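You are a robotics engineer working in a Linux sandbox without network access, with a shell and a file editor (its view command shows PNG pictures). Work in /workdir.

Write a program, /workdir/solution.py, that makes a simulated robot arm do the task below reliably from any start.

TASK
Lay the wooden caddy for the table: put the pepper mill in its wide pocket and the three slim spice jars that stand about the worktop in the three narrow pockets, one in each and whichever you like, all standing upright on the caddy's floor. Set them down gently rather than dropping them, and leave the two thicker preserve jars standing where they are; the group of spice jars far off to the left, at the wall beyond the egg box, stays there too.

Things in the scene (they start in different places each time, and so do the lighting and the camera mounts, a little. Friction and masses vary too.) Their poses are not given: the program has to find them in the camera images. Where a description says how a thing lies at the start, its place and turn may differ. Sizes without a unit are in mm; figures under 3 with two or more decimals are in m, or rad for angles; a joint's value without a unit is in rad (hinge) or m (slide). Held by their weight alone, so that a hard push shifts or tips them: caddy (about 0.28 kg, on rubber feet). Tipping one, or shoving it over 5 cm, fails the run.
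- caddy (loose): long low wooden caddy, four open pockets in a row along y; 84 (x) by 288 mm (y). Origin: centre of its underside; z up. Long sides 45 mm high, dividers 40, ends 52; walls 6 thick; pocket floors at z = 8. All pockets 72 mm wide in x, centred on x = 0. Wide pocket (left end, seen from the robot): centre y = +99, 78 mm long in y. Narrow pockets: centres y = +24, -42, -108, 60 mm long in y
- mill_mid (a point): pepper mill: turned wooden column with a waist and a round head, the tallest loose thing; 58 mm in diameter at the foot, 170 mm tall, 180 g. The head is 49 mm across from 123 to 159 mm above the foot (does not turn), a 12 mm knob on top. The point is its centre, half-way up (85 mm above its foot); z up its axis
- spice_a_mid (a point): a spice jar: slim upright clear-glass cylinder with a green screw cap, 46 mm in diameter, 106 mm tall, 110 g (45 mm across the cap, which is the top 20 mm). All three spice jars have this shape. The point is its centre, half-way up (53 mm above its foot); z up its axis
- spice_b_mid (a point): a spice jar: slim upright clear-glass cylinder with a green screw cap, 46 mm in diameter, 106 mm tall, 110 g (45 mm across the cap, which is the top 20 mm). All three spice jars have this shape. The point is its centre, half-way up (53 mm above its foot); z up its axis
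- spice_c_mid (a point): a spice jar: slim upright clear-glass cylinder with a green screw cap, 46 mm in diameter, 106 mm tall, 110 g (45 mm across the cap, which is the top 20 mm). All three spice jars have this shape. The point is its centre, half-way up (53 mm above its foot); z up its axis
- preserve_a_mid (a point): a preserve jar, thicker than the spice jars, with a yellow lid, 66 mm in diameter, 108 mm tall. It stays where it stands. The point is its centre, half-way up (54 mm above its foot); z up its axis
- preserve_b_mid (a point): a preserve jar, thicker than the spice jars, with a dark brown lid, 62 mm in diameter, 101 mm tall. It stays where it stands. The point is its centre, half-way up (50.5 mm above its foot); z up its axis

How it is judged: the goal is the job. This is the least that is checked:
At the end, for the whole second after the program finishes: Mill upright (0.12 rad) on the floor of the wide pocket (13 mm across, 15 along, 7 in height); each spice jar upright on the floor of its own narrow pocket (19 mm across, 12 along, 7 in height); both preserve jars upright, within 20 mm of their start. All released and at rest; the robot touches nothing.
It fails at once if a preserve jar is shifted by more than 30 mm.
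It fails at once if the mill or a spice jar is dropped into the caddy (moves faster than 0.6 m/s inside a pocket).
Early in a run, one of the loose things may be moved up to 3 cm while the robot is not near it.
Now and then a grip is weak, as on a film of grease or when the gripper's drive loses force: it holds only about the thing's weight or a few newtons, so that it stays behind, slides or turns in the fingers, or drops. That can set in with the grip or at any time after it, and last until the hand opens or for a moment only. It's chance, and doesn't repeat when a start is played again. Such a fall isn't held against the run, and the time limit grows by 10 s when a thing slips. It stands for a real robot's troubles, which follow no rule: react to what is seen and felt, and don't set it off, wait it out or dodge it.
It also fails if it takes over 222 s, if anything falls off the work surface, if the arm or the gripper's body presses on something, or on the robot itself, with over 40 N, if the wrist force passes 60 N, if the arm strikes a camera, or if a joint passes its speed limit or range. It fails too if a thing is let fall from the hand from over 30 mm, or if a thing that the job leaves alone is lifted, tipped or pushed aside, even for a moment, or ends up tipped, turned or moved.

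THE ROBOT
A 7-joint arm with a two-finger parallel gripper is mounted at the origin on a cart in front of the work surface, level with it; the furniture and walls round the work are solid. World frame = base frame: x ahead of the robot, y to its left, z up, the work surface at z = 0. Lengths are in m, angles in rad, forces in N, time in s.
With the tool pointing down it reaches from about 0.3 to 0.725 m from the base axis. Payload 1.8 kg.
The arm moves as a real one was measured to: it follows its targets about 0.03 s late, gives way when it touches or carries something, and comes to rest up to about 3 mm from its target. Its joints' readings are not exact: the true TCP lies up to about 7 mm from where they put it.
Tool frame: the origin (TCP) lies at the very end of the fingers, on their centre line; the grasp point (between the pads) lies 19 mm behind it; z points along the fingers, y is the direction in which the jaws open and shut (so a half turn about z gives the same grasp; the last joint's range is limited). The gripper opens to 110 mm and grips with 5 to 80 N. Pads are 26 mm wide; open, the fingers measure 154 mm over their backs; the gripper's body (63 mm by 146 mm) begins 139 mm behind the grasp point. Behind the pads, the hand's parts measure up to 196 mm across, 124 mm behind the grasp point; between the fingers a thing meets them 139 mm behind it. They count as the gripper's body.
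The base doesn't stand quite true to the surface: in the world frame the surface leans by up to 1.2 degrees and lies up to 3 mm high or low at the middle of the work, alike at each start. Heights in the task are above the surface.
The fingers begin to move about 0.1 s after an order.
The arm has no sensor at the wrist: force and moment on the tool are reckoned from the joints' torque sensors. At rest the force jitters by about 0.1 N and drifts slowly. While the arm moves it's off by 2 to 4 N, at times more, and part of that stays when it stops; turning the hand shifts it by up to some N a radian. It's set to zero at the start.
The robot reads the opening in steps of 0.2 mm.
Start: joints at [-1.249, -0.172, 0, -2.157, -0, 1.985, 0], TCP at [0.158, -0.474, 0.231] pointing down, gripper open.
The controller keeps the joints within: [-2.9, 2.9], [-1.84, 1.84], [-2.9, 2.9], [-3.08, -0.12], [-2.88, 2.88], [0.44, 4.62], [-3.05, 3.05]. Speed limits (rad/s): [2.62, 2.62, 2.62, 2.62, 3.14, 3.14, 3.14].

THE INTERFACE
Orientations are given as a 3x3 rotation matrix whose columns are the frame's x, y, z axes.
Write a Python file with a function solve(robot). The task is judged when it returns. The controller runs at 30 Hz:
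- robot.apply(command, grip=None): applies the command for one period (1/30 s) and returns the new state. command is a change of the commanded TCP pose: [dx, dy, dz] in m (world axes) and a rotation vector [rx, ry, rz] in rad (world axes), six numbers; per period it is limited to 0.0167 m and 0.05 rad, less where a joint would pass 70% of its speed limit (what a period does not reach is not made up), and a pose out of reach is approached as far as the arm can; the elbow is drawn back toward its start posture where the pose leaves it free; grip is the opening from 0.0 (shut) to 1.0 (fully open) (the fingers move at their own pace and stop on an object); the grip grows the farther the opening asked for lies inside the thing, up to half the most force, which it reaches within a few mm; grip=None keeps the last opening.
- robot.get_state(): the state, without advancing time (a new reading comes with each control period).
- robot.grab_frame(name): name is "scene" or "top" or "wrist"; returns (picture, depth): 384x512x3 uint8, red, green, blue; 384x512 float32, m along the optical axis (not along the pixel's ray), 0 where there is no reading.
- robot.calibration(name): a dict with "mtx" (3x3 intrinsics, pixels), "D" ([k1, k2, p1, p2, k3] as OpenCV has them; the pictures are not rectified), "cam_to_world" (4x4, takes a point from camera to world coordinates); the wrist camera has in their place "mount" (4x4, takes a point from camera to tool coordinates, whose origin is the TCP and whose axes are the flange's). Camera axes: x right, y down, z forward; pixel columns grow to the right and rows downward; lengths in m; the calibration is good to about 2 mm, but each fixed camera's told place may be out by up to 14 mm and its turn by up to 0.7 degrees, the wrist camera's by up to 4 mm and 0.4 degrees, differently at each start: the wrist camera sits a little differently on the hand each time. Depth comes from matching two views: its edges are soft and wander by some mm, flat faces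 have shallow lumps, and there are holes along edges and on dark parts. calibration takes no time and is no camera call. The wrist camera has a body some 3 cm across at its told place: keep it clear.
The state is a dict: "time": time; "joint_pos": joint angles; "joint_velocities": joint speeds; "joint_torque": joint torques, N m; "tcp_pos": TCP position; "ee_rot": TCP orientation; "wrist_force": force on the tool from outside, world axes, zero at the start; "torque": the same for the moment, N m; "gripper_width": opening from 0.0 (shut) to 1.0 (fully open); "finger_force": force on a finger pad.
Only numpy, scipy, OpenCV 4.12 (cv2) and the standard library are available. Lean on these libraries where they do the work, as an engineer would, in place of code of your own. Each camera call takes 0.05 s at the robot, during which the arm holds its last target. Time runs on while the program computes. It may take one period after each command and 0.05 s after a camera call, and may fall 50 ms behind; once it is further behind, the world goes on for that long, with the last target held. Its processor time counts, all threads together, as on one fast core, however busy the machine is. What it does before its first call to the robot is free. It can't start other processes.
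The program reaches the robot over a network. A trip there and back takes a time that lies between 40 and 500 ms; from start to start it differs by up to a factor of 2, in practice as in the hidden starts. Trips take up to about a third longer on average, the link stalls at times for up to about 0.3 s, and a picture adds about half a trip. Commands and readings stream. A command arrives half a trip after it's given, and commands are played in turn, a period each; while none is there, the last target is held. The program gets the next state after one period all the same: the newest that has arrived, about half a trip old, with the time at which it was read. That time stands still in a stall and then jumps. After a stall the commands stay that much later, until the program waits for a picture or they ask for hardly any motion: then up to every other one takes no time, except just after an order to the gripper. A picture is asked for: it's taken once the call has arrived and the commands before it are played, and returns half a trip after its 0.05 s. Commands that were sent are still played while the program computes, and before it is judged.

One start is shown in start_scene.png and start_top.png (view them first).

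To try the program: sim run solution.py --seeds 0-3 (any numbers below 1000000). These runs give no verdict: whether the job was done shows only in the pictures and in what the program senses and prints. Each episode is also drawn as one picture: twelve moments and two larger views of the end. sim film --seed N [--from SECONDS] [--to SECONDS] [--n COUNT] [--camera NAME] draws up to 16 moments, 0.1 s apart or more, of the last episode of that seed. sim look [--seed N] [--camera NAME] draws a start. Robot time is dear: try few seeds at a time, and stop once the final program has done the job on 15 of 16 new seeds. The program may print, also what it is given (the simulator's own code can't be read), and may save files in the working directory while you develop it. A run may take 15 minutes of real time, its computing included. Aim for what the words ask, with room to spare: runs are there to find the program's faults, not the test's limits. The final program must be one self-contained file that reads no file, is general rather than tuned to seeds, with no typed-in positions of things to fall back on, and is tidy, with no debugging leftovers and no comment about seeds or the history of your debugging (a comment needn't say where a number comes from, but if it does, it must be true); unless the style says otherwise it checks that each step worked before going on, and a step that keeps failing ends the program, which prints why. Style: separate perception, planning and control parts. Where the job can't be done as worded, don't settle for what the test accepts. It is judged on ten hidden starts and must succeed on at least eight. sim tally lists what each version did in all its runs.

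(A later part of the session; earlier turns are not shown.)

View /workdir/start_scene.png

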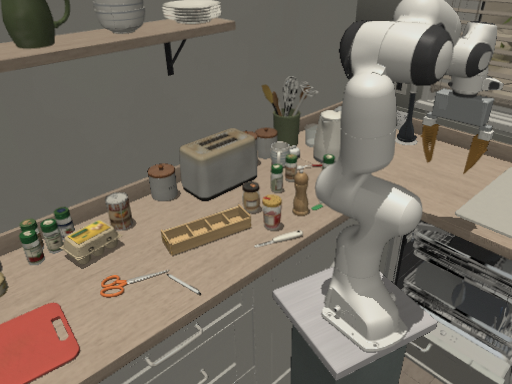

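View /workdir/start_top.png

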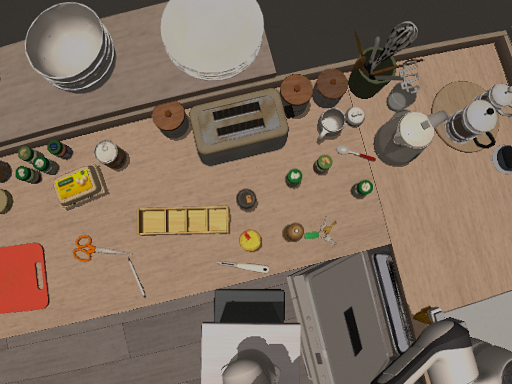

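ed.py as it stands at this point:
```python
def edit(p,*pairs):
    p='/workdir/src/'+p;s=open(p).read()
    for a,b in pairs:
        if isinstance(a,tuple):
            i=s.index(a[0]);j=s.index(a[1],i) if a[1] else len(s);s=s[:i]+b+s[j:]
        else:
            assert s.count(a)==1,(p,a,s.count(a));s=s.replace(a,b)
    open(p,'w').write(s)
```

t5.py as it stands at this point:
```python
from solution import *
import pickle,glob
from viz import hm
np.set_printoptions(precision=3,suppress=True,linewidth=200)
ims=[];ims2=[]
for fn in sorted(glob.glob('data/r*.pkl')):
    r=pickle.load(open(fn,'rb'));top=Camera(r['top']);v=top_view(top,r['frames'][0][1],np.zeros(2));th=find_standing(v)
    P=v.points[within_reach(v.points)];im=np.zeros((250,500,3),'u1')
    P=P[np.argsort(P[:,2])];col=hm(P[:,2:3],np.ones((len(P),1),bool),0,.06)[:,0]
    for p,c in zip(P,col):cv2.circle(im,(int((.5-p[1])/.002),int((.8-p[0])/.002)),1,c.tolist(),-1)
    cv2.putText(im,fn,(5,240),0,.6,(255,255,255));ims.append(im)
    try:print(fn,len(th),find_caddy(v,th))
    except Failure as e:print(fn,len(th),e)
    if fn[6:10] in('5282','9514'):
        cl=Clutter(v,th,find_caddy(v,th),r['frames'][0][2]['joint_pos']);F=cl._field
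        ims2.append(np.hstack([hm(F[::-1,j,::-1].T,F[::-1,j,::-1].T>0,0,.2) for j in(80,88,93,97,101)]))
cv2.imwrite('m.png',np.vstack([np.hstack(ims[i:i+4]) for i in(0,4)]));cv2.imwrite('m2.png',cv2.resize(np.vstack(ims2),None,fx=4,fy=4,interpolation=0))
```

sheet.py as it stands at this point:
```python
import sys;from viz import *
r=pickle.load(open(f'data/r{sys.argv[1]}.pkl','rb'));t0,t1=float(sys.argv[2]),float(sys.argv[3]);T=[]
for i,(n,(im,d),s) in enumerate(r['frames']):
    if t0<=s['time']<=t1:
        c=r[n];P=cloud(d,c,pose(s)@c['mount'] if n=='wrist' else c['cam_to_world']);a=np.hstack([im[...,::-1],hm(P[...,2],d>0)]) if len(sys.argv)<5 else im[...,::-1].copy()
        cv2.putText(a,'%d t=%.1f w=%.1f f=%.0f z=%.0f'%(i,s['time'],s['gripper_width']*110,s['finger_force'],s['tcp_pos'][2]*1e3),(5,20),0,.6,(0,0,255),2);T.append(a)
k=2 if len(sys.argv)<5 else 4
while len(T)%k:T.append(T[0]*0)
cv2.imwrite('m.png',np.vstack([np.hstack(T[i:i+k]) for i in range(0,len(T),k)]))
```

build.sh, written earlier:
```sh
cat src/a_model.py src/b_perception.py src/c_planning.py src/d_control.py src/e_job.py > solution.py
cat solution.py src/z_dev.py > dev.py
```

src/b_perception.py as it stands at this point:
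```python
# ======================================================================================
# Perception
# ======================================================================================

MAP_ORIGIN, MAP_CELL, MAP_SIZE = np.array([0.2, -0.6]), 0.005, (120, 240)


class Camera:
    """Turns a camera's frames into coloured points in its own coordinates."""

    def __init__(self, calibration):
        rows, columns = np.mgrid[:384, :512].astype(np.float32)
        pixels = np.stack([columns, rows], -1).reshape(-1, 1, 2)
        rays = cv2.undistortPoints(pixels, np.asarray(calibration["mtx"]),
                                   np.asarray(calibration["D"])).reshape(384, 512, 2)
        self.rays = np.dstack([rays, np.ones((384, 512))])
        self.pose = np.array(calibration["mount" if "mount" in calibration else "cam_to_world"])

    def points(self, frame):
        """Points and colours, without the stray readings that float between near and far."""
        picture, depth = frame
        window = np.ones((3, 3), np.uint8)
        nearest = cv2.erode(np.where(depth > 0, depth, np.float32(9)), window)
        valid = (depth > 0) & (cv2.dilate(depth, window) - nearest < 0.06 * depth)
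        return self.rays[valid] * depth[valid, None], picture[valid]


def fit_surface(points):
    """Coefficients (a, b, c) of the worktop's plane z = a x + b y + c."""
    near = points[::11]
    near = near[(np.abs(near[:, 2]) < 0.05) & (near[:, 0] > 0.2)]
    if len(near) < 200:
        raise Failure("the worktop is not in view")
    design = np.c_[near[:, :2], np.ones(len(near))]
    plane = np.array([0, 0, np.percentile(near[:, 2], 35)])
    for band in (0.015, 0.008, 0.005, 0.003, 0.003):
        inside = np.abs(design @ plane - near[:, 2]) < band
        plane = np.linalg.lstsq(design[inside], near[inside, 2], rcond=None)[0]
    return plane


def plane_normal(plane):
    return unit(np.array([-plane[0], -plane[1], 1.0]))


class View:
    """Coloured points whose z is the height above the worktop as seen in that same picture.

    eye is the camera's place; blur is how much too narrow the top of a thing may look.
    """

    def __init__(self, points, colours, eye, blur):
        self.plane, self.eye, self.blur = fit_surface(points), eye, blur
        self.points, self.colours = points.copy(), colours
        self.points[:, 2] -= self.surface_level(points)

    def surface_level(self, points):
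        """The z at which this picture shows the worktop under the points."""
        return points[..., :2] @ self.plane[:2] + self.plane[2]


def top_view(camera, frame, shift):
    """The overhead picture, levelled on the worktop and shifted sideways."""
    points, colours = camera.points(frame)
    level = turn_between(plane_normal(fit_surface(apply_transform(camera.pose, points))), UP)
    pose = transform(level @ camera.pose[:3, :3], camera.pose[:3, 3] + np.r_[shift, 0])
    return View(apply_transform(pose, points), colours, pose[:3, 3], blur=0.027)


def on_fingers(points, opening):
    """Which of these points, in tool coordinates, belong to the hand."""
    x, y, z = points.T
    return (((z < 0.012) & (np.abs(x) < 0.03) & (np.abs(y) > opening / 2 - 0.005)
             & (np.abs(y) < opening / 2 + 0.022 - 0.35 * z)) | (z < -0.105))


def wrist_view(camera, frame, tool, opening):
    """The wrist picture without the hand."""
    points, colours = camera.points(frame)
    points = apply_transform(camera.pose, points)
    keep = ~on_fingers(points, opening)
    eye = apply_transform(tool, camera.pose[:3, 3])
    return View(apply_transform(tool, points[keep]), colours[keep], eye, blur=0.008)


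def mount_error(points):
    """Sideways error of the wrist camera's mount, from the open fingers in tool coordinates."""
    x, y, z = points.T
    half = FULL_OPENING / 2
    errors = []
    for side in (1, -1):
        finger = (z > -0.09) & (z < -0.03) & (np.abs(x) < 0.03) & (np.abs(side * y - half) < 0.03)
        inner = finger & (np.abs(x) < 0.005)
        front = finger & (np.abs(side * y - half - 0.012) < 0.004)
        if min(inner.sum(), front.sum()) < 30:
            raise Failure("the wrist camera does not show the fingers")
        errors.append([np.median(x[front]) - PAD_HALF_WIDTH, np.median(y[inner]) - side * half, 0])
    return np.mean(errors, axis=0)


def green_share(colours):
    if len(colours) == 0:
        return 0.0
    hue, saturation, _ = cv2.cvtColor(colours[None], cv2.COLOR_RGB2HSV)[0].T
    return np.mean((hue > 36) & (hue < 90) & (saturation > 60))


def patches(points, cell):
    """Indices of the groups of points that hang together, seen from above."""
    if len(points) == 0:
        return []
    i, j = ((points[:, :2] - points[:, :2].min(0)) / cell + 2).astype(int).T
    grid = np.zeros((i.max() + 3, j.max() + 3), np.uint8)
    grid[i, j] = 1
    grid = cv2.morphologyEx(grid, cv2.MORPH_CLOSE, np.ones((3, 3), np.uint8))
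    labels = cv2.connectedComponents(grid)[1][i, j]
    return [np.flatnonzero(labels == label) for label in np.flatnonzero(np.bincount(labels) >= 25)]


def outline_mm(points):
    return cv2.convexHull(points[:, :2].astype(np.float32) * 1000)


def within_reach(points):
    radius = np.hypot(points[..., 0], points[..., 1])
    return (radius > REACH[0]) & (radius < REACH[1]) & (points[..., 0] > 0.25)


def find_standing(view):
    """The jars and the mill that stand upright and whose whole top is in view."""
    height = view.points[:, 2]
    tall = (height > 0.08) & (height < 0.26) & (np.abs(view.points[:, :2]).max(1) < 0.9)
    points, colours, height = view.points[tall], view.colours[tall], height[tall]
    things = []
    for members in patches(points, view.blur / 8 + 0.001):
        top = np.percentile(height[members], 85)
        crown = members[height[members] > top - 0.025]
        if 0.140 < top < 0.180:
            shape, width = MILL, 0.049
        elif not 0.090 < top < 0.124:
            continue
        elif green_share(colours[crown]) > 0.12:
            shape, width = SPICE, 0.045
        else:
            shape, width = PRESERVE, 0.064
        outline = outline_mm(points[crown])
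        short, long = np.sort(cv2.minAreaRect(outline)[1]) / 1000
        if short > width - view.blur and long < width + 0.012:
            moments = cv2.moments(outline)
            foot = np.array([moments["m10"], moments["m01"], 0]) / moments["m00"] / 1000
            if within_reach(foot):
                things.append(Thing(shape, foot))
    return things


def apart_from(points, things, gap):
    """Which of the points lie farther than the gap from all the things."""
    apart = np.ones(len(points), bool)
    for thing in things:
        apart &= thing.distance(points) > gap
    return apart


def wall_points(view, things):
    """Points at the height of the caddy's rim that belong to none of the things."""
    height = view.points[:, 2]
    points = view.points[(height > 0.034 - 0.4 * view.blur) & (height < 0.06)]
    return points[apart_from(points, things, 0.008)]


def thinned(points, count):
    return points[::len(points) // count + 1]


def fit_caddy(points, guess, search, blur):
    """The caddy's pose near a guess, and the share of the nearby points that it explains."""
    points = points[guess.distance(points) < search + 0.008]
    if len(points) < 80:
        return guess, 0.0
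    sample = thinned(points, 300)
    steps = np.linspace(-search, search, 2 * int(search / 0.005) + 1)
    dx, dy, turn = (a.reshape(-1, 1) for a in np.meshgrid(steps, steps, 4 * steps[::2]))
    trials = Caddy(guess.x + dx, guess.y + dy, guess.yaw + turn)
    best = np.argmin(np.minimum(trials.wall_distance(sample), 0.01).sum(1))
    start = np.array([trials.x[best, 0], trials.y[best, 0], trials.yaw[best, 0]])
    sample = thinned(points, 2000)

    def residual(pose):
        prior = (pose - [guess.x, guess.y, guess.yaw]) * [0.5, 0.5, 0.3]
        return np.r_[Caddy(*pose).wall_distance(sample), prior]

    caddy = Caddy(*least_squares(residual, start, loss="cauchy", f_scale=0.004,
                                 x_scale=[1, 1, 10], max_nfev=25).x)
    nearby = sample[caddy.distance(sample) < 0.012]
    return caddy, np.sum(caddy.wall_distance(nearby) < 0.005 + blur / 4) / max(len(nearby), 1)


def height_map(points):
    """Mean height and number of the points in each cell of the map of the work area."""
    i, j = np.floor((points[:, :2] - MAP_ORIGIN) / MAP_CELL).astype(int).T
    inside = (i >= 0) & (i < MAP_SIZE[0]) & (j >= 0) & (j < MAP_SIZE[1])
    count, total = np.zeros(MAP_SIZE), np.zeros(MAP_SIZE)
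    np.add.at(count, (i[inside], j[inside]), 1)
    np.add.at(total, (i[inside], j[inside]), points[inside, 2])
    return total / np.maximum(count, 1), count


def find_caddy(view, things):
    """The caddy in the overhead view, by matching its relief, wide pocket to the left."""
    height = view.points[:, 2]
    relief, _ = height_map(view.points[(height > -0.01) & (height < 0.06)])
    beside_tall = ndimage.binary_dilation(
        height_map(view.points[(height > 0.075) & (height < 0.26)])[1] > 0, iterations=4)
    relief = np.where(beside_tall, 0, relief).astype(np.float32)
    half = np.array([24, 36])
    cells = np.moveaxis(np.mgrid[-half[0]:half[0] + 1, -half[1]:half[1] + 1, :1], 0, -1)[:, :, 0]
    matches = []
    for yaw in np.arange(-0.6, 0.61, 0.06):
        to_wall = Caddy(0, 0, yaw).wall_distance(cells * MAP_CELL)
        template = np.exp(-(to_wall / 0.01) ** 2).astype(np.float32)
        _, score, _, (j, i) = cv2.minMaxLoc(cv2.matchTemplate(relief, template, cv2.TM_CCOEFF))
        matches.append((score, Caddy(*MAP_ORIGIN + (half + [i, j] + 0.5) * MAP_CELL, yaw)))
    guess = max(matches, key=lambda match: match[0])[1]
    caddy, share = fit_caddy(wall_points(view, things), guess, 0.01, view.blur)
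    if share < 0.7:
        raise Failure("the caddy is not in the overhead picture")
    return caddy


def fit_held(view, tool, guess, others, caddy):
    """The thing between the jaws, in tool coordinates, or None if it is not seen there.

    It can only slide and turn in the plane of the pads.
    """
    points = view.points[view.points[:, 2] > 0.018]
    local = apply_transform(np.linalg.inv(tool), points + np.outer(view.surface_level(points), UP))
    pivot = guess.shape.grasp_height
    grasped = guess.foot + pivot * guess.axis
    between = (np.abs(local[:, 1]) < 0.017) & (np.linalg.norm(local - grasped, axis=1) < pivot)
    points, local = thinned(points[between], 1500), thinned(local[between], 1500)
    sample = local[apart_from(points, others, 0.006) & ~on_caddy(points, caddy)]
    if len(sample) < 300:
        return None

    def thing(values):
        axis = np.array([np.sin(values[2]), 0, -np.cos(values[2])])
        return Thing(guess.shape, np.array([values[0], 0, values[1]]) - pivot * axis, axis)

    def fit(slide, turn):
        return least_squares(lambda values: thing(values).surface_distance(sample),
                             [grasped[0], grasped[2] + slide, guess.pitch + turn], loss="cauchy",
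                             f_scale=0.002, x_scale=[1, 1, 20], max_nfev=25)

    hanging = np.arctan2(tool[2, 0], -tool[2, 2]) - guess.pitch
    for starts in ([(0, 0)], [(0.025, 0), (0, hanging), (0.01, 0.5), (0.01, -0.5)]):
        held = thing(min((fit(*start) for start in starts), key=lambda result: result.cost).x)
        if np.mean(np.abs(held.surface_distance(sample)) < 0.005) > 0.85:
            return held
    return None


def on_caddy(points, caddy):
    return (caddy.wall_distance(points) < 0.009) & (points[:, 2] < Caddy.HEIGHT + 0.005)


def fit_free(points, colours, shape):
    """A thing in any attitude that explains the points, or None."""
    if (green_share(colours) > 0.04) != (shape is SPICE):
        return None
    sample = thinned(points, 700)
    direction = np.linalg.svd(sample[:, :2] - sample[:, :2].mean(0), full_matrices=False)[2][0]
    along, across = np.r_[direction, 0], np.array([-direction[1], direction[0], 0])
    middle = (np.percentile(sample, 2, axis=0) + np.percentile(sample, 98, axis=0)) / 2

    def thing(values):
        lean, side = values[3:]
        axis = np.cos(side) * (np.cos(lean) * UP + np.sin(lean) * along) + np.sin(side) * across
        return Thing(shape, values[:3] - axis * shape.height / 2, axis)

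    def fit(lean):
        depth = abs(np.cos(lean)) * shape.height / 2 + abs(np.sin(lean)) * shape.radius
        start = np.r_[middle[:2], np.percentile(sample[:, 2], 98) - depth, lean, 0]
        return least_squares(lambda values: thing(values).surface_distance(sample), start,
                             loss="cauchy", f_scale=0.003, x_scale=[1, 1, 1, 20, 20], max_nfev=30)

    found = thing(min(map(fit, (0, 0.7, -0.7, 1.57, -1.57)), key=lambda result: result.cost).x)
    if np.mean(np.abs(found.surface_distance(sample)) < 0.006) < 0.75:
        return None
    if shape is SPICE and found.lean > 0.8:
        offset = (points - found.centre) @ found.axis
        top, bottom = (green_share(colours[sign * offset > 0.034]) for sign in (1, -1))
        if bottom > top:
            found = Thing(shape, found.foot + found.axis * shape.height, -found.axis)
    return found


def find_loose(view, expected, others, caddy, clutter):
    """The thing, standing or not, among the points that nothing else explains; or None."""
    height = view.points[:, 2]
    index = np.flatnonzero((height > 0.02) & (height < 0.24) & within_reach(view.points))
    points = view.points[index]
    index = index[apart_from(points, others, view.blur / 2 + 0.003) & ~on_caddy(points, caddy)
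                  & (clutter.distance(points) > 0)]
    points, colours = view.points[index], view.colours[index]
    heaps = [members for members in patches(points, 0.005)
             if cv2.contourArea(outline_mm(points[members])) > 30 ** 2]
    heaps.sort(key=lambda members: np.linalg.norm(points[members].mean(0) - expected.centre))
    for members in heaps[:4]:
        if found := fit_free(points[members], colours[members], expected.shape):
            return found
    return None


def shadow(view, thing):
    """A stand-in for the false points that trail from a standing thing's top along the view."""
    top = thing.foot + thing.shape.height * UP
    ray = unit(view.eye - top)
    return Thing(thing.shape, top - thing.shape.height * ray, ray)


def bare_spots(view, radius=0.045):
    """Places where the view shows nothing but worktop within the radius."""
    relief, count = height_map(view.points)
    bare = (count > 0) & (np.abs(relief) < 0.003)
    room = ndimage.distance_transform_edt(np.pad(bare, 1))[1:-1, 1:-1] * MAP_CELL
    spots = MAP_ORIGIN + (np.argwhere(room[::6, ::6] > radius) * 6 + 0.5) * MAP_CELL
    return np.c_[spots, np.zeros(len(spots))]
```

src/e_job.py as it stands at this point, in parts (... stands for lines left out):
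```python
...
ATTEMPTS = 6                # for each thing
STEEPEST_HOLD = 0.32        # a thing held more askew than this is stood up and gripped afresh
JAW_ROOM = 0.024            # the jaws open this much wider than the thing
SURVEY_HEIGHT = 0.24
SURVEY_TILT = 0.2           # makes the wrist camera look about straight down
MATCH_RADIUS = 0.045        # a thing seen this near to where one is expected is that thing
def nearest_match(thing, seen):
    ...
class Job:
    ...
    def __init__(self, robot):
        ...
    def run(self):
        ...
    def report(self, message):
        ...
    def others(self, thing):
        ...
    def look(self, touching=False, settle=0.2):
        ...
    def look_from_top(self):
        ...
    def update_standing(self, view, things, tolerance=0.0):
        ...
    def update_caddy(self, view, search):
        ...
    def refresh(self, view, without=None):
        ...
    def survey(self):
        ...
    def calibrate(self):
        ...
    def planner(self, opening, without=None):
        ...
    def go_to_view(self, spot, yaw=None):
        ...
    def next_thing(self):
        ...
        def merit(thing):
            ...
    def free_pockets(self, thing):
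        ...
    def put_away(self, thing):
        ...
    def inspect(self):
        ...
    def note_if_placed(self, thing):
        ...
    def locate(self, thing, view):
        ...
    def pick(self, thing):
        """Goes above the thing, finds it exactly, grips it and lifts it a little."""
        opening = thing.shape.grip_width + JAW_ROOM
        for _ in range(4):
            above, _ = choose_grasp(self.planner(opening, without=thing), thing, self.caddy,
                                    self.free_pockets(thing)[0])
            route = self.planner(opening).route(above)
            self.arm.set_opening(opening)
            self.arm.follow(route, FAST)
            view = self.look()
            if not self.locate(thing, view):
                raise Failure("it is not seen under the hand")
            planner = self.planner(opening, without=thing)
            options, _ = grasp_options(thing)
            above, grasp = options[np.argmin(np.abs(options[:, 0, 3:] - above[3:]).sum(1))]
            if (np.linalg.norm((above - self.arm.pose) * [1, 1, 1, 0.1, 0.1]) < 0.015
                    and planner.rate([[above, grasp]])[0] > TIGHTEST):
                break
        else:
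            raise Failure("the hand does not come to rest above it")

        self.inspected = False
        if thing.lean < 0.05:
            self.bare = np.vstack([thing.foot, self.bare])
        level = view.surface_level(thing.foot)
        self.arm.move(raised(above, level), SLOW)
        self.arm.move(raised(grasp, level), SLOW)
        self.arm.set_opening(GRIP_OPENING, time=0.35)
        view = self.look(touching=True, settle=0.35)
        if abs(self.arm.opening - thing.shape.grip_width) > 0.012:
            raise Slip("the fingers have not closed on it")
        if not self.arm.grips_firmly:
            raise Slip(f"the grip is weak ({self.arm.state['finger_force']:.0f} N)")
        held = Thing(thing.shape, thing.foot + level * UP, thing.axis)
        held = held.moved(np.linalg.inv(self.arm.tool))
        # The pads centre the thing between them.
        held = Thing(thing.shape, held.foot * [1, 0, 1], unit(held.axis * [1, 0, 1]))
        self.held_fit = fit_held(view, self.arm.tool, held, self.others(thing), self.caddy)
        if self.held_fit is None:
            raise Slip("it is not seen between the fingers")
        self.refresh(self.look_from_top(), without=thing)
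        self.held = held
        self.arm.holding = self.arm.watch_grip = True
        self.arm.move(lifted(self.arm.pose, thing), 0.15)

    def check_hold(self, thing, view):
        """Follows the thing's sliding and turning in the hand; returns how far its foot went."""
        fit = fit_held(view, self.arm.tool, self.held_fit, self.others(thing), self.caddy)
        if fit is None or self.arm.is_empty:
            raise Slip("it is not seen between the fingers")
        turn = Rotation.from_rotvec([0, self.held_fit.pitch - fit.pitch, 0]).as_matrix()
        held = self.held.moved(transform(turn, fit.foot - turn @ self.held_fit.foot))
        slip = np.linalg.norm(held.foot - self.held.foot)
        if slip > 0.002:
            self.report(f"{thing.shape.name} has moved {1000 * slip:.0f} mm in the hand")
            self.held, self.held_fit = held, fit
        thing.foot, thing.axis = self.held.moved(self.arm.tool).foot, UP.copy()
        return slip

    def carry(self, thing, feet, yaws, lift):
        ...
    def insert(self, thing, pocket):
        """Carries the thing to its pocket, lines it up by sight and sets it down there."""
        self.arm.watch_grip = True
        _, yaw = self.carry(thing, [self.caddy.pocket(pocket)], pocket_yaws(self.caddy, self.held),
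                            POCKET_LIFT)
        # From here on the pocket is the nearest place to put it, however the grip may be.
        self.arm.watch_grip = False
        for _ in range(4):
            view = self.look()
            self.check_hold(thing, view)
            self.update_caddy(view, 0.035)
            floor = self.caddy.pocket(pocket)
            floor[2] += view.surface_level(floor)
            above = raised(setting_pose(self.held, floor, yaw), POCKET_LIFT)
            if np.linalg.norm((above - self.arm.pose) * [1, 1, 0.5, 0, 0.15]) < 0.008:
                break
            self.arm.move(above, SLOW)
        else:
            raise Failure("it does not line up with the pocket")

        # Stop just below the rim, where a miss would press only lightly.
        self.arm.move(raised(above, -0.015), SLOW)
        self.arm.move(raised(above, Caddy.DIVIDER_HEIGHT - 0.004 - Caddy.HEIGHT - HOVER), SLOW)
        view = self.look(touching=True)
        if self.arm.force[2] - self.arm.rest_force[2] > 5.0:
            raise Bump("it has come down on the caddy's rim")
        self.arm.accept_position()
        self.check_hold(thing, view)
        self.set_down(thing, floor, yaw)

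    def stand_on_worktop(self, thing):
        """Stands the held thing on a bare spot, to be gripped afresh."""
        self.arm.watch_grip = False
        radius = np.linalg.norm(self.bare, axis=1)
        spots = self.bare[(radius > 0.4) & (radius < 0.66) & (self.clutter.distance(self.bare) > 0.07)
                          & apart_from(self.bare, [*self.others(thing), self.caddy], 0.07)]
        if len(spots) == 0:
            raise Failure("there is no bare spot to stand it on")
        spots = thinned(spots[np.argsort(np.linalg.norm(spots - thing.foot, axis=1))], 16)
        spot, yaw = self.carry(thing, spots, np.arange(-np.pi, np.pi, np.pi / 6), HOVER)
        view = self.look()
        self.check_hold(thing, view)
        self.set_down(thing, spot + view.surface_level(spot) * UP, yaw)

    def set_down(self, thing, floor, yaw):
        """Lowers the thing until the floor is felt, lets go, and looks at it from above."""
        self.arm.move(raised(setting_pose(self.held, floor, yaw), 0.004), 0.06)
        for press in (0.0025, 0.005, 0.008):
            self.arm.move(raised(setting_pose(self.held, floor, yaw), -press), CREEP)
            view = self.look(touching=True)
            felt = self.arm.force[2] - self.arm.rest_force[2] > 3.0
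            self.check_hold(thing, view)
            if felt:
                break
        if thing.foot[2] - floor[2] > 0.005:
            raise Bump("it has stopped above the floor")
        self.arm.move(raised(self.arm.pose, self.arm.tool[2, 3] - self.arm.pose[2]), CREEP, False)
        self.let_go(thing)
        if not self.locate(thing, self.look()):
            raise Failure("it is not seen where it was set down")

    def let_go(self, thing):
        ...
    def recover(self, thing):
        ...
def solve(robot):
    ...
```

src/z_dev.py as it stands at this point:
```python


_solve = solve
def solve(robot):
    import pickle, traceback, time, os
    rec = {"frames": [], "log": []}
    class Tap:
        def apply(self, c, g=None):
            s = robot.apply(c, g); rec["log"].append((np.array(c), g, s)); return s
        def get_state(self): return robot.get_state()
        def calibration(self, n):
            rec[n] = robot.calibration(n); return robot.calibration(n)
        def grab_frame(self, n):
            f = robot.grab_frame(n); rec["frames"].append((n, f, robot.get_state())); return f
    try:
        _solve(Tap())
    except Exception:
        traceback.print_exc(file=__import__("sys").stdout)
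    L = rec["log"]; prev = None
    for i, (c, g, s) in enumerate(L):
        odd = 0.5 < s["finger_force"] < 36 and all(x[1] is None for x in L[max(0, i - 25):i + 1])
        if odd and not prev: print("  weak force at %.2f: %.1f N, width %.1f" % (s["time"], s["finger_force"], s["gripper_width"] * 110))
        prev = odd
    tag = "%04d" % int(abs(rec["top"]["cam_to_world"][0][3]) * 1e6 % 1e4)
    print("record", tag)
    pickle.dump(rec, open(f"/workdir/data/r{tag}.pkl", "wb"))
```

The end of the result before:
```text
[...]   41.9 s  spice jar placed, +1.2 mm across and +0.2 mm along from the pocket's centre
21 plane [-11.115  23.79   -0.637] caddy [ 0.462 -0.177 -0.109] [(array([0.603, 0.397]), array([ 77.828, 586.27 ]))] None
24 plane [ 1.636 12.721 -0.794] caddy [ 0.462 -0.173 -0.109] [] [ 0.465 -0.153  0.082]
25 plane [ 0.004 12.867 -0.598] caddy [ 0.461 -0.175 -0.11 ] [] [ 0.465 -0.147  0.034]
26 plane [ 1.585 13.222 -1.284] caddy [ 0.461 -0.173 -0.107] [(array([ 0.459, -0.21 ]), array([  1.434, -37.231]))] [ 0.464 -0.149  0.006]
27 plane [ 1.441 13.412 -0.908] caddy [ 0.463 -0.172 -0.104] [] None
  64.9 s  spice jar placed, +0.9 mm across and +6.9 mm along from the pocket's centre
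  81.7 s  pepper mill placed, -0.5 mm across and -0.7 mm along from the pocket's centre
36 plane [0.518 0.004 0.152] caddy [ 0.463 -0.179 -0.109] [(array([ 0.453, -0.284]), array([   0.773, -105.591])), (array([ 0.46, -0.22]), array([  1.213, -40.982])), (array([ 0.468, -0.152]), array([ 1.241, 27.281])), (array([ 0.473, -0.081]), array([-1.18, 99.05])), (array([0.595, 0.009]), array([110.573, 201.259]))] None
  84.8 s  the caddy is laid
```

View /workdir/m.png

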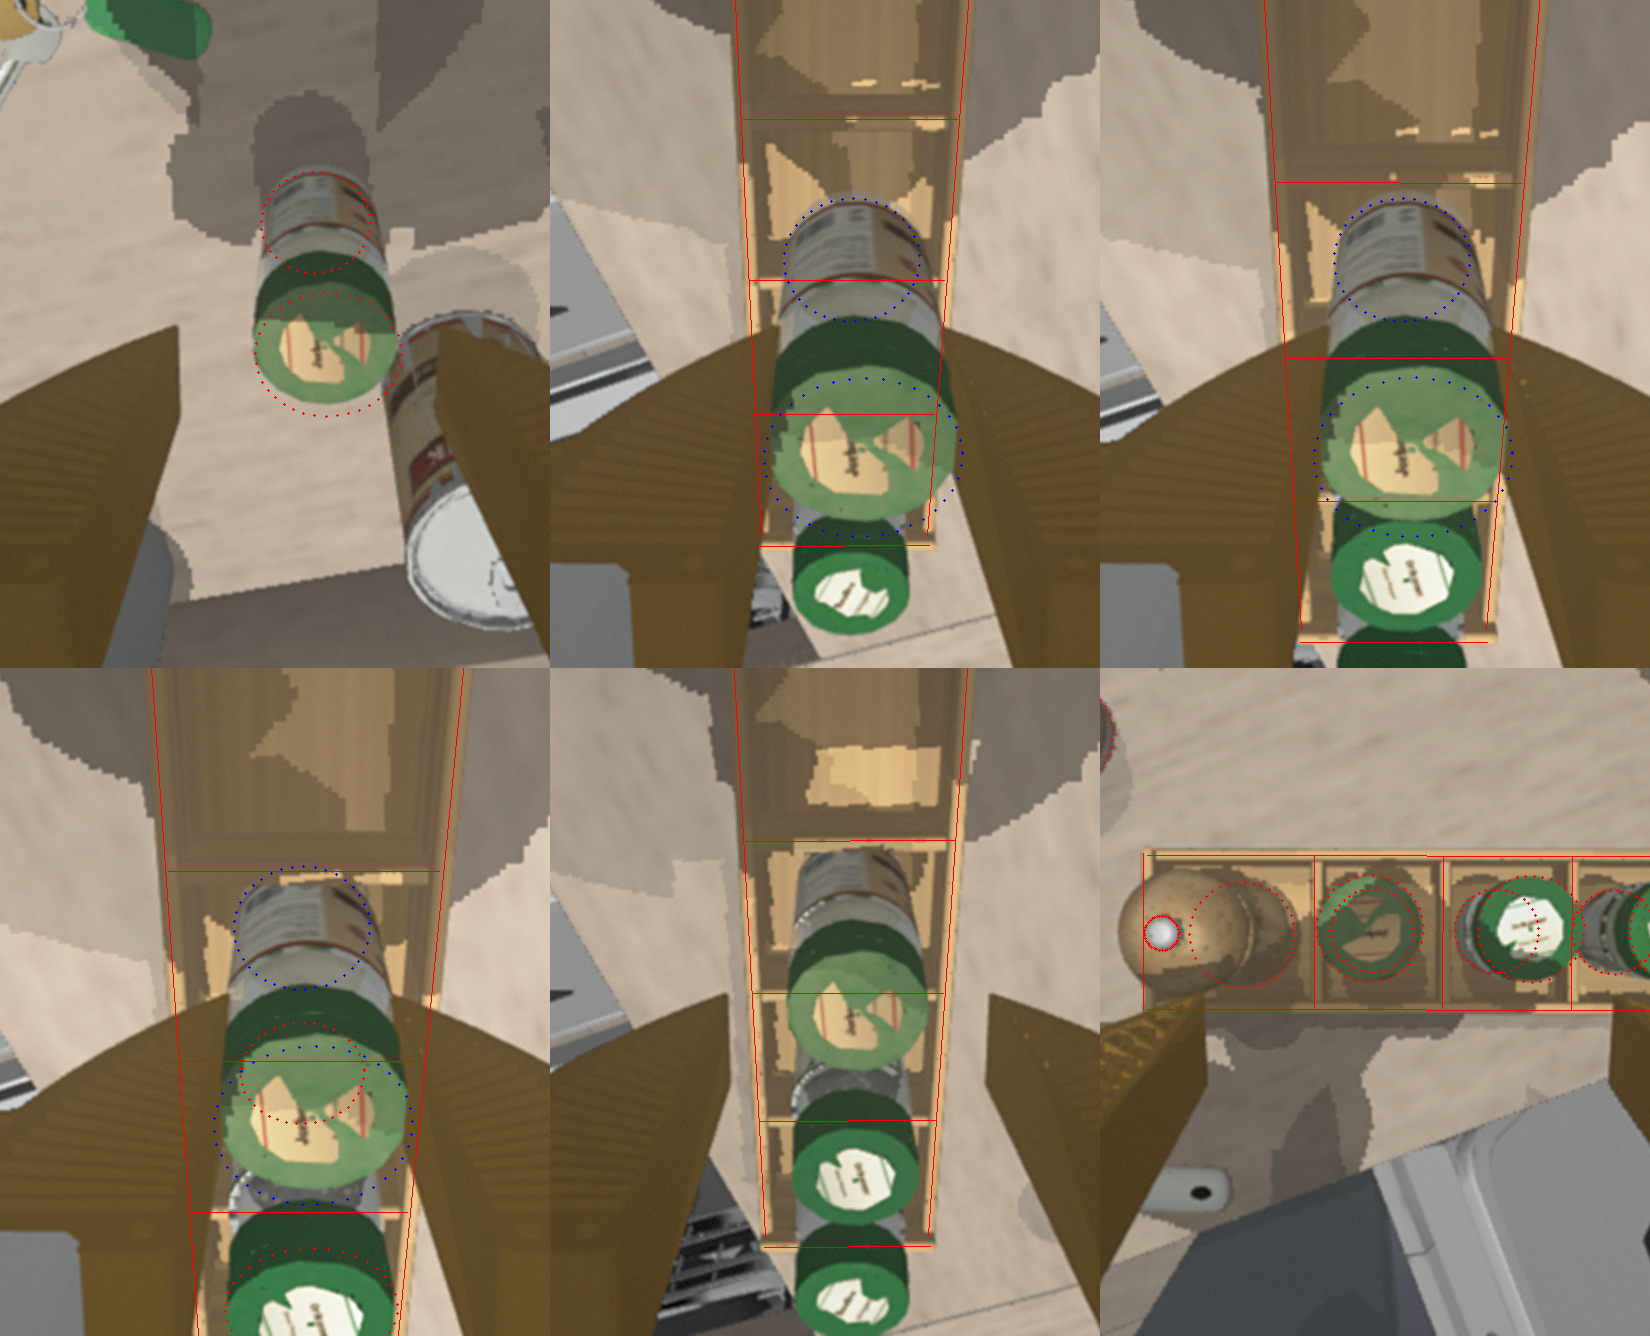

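```bash
cd /workdir; python3 - <<'E'
from ed import edit
edit('b_perception.py',
(("class View:","def top_view"),'''class View:
    """Coloured points, levelled on the worktop as that same picture shows it.

    unlevel takes them back to where the joints' readings put them, which is where the hand
    must be sent; eye is the camera's place; blur is how much too narrow a top may look.
    """

    def __init__(self, points, colours, eye, blur):
        self.plane = fit_surface(points)
        below_eye = eye * [1, 1, 0]
        lean = turn_between(UP, plane_normal(self.plane))
        height = self.plane @ [eye[0], eye[1], 1]
        self.unlevel = transform(lean, below_eye + height * UP - lean @ below_eye)
        self.points = apply_transform(np.linalg.inv(self.unlevel), points)
        self.colours, self.eye, self.blur = colours, eye, blur


'''),
("apply_transform(np.linalg.inv(tool), points + np.outer(view.surface_level(points), UP))","apply_transform(np.linalg.inv(tool) @ view.unlevel, points)"),
(("def find_standing","def apart_from"),'''def find_standing(view):
    """The jars and the mill that stand upright and whose whole top is in view."""
    things = []
    height = view.points[:, 2]
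    for lowest, highest in ((0.097 - 0.65 * view.blur, 0.13), (0.126, 0.19)):
        index = np.flatnonzero((height > lowest) & (height < highest))
        index = index[np.abs(view.points[index, :2]).max(1) < 0.9]
        for members in patches(view.points[index], view.blur / 8 + 0.001):
            thing = identify_top(view.points[index[members]], view.colours[index[members]], view.blur)
            if thing and within_reach(thing.foot):
                things.append(thing)
    return things


def identify_top(points, colours, blur):
    """The standing thing of which these points are the top, or None."""
    top = np.percentile(points[:, 2], 85)
    if 0.140 < top < 0.180:
        shape, width, crown = MILL, 0.049, points[:, 2] > top - 0.022
    elif 0.090 < top < 0.122:
        crown = points[:, 2] > top - blur
        shape, width = (SPICE, 0.045) if green_share(colours[crown]) > 0.12 else (PRESERVE, 0.062)
    else:
        return None
    outline = outline_mm(points[crown])
    short, long = np.sort(cv2.minAreaRect(outline)[1]) / 1000
    if short < width - blur or long > width + 0.013:
        return None
    moments = cv2.moments(outline)
    return Thing(shape, np.array([moments["m10"], moments["m01"], 0]) / moments["m00"] / 1000)


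'''))
edit('e_job.py',
("""        level = view.surface_level(thing.foot)
        self.arm.move(raised(above, level), SLOW)
        self.arm.move(raised(grasp, level), SLOW)
""","""        target = thing.moved(view.unlevel)
        grasp = grasp_pose(target, *grasp[3:])
        self.arm.move(backed_off(grasp, way_in(thing.shape) - 0.01), SLOW)
        self.arm.move(grasp, SLOW)
"""),
("""        held = Thing(thing.shape, thing.foot + level * UP, thing.axis)
        held = held.moved(np.linalg.inv(self.arm.tool))
""","""        held = target.moved(np.linalg.inv(self.arm.tool))
"""),
("""            floor = self.caddy.pocket(pocket)
            floor[2] += view.surface_level(floor)
""","""            floor = apply_transform(view.unlevel, self.caddy.pocket(pocket))
"""),
("spot + view.surface_level(spot) * UP","apply_transform(view.unlevel, spot)"),
("        thing.foot, thing.axis = self.held.moved(self.arm.tool).foot, UP.copy()\n        return slip\n","        seen = self.held.moved(np.linalg.inv(view.unlevel) @ self.arm.tool)\n        thing.foot, thing.axis = seen.foot, seen.axis\n"),
("in the hand; returns how far its foot went.","in the hand."),
("if thing.foot[2] - floor[2] > 0.005:","if self.held.moved(self.arm.tool).foot[2] - floor[2] > 0.005:"),
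)
edit('z_dev.py',
("            s = robot.apply(c, g); rec","""            s = robot.get_state()
            if g is not None:
                if g < 0.28 and inj["at"] is None: inj["n"] += 1; inj["at"] = s["tcp_pos"][:2].copy()
                if g > 0.5: inj["at"] = None
            if inj["at"] is not None and inj["n"] in DROPS and np.linalg.norm(s["tcp_pos"][:2] - inj["at"]) > DROPS[inj["n"]]:
                del DROPS[inj["n"]]; inj["k"] = 9; print("INJECT", round(s["time"], 1), s["tcp_pos"])
            if inj["k"]:
                inj["k"] -= 1; g = 0.46 if inj["k"] else 0.272
            s = robot.apply(c, g); rec"""),
('    class Tap:','    inj = {"n": 0, "at": None, "k": 0}\n    class Tap:'),
("_solve = solve\n","DROPS = {}\n_solve = solve\n"))
E
sh build.sh; export OMP_NUM_THREADS=1; for r in 5282 9514 2056; do python3 replay.py $r | grep -v -e route -e '  caddy'; done; python3 t5.py | cut -c1-20
sed 's/^DROPS = {}/DROPS = {1: 0.06, 4: 0.10}/' dev.py > inj.py; sim run inj.py --seeds 21-22
```

```text
mount [-0.345  2.193  0.   ]
  24.3 s  spice jar placed, +2.2 mm across and +3.1 mm along from the pocket's centre
  41.9 s  spice jar placed, +1.0 mm across and +2.2 mm along from the pocket's centre
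  64.9 s  spice jar placed, +1.2 mm across and +2.9 mm along from the pocket's centre
  81.7 s  pepper mill placed, -0.8 mm across and +1.4 mm along from the pocket's centre
  84.8 s  the caddy is laid
mount [-0.448 -3.576  0.   ]
  24.4 s  spice jar placed, -0.2 mm across and +0.7 mm along from the pocket's centre
  43.2 s  spice jar placed, +0.0 mm across and +2.1 mm along from the pocket's centre
  64.6 s  spice jar placed, -0.0 mm across and +3.3 mm along from the pocket's centre
  84.7 s  pepper mill placed, -1.4 mm across and +1.6 mm along from the pocket's centre
  87.5 s  the caddy is laid
mount [ 1.083 -0.333  0.   ]
  22.1 s  spice jar placed, +1.2 mm across and -3.8 mm along from the pocket's centre
  37.1 s  spice jar placed, +0.5 mm across and -2.5 mm along from the pocket's centre
  52.9 s  spice jar placed, +0.9 mm across and -1.7 mm along from the pocket's centre
  72.3 s  pepper mill placed, +3.0 mm across and -1.5 mm along from the pocket's centre
  75.2 s  the caddy is laid
data/r0185.pkl 6 Cad
data/r0845.pkl 6 Cad
data/r0989.pkl 6 Cad
data/r2056.pkl 6 Cad
data/r4904.pkl 6 Cad
data/r5282.pkl 6 Cad
data/r8166.pkl 6 Cad
data/r9514.pkl 6 Cad
seed 21: ran (40.93 s, 2.49 s of it while the program computed)
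  peaks (forces smoothed over 0.04 s; joint_speed as a share of its limit): {'wrist_N': 3.6, 'joint_speed': 0.63}
  printed:
    INJECT 17.2 [0.43401161 0.03627578 0.14871895]
      17.9 s  spice jar: the grip has weakened
      23.1 s  spice jar found at [0.536 0.12  0.022], leaning by 1.59 rad
      23.1 s  spice jar: there is no room to grasp it
      27.6 s  spice jar found at [0.536 0.121 0.022], leaning by 1.58 rad
      27.6 s  spice jar: there is no room to grasp it
      31.4 s  spice jar found at [0.536 0.121 0.022], leaning by 1.58 rad
      31.4 s  spice jar: there is no room to grasp it
      35.3 s  spice jar found at [0.535 0.121 0.023], leaning by 1.58 rad
      35.3 s  spice jar: there is no room to grasp it
      39.2 s  spice jar found at [0.536 0.121 0.023], leaning by 1.58 rad
      39.2 s  spice jar: there is no room to grasp it
      39.2 s  stopped: the spice jar is not in the caddy after 6 attempts
    record 4053
seed 22: stopped at 93.69 s: the program stopped with an error, or used up its computing time (93.69 s, 4.97 s of it while the program computed)
  peaks (forces smoothed over 0.04 s; joint_speed as a share of its limit): {'wrist_N': 6.59, 'joint_speed': 0.72}
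  printed:
    Traceback (most recent call last):
      File "/workdir/inj.py", line 1427, in solve
        pickle.dump(rec, open(f"/workdir/data/r{tag}.pkl", "wb"))
        ~~~~~~~~~~~^^^^^^^^^^^^^^^^^^^^^^^^^^^^^^^^^^^^^^^^^^^^^^
    OSError: [Errno 27] File too large
    INJECT 16.4 [ 0.57235341 -0.30827667  0.1461661 ]
      17.8 s  spice jar: it is not seen between the fingers
      22.4 s  spice jar found at [ 0.428 -0.355  0.06 ], leaning by 1.05 rad
      30.3 s  spice jar: there is no room to set it down
      44.5 s  spice jar placed, +1.0 mm across and -0.2 mm along from the pocket's centre
      62.2 s  spice jar placed, +1.0 mm across and -0.8 mm along from the pocket's centre
    INJECT 71.8 [ 0.58119321 -0.04270504  0.14572802]
      72.6 s  spice jar: the grip has weakened
      78.0 s  spice jar found at [ 0.539 -0.04   0.023], leaning by 1.59 rad
      78.0 s  spice jar: there is no room to grasp it
      81.9 s  spice jar found at [ 0.539 -0.041  0.023], leaning by 1.59 rad
      81.9 s  spice jar: there is no room to grasp it
      85.7 s  spice jar found at [ 0.539 -0.041  0.023], leaning by 1.59 rad
      85.7 s  spice jar: there is no room to grasp it
      89.6 s  spice jar found at [ 0.538 -0.04   0.022], leaning by 1.59 rad
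      89.6 s  spice jar: there is no room to grasp it
      93.5 s  spice jar found at [ 0.539 -0.041  0.023], leaning by 1.59 rad
      93.5 s  spice jar: there is no room to grasp it
      93.5 s  stopped: the spice jar is not in the caddy after 6 attempts
    record 2321
seed 21 drawn, picture: /workdir/pics/film_16_21.png
seed 22 drawn, picture: /workdir/pics/film_16_22.png
2 run
```

```bash
cd /workdir; wc -l src/*; ls -la data; rm data/r2321.pkl; python3 sheet.py 4053 15 28 c; sim film --seed 22 --from 16 --to 46 --n 16 --camera wrist; sim film --seed 22 --from 71 --to 80 --n 8 --camera wrist
```

View /workdir/m.png

```text
  189 src/a_model.py
  335 src/b_perception.py
  353 src/c_planning.py
  120 src/d_control.py
  394 src/e_job.py
   36 src/z_dev.py
 1427 total
total 554692
drwxr-xr-x 2 agent agent     4096 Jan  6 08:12 .
drwxr-xr-x 5 agent agent     4096 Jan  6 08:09 ..
-rw-r--r-- 1 agent agent  4131050 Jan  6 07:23 p0.pkl
-rw-r--r-- 1 agent agent 28557157 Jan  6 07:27 p1.pkl
-rw-r--r-- 1 agent agent 51999906 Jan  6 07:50 r0185.pkl
-rw-r--r-- 1 agent agent 53424321 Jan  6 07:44 r0845.pkl
-rw-r--r-- 1 agent agent 52193049 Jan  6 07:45 r0989.pkl
-rw-r--r-- 1 agent agent 53330908 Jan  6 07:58 r2056.pkl
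-rw-r--r-- 1 agent agent 67108864 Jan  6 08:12 r2321.pkl
-rw-r--r-- 1 agent agent 32057874 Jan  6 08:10 r4053.pkl
-rw-r--r-- 1 agent agent 57759561 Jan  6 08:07 r4904.pkl
-rw-r--r-- 1 agent agent 51967753 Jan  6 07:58 r5282.pkl
-rw-r--r-- 1 agent agent 63237592 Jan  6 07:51 r8166.pkl
-rw-r--r-- 1 agent agent 52203293 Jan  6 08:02 r9514.pkl
picture: /workdir/pics/part_0_22.png
picture: /workdir/pics/part_1_22.png
```

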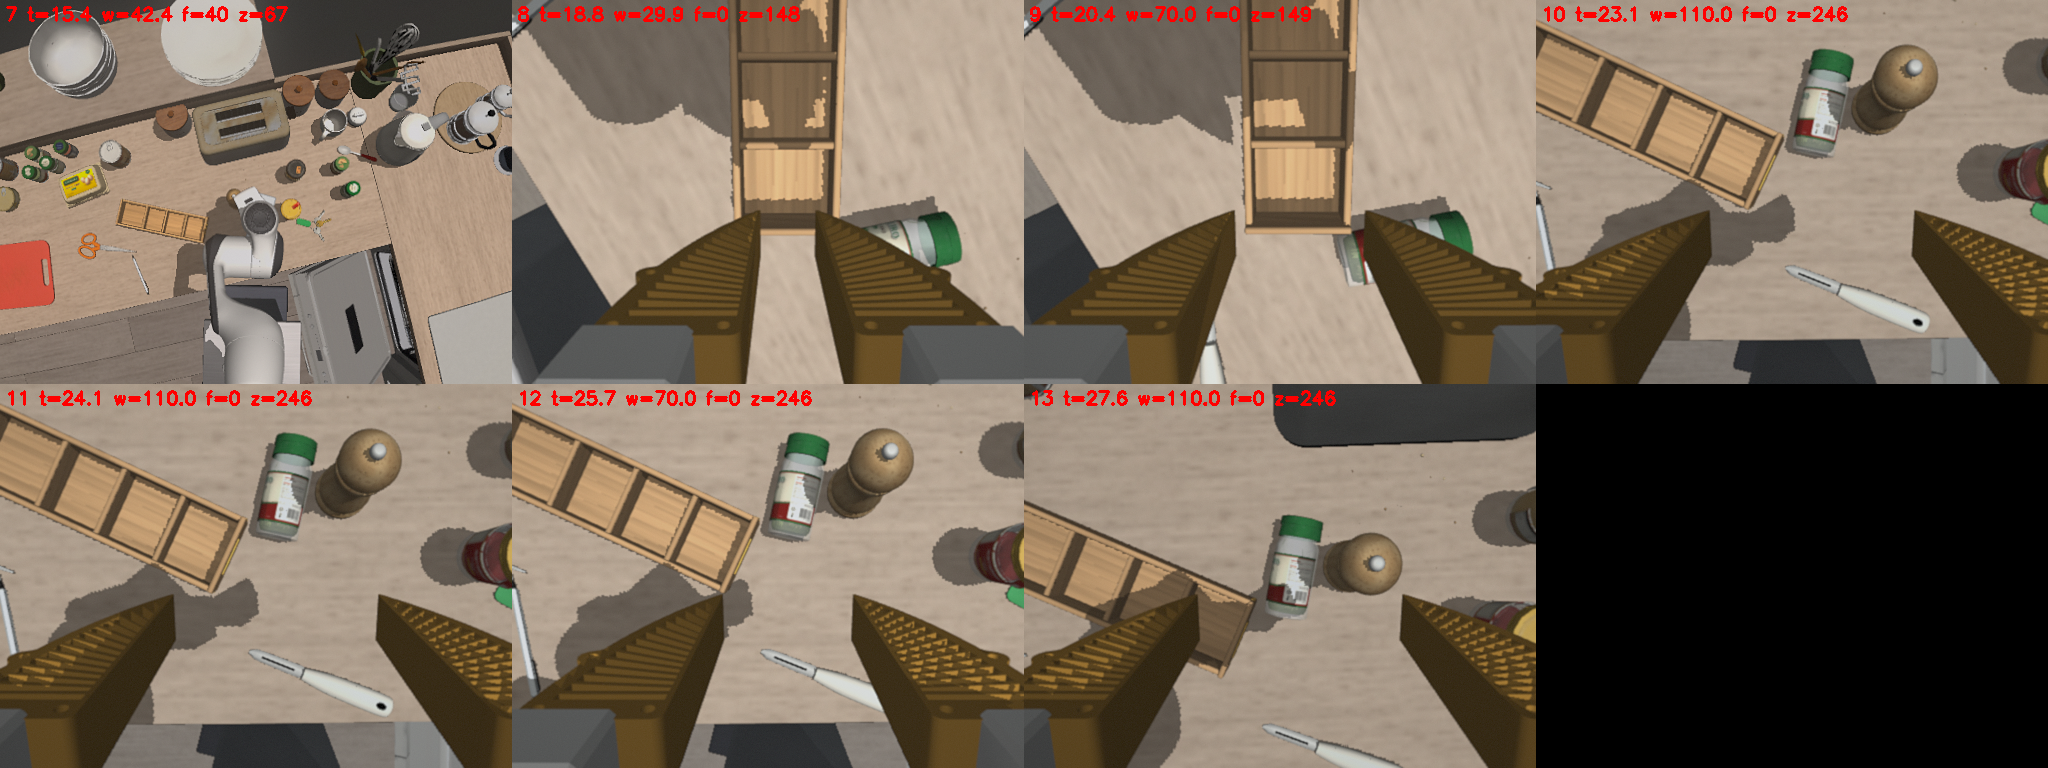

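View /workdir/pics/part_0_22.png

View /workdir/pics/part_1_22.png

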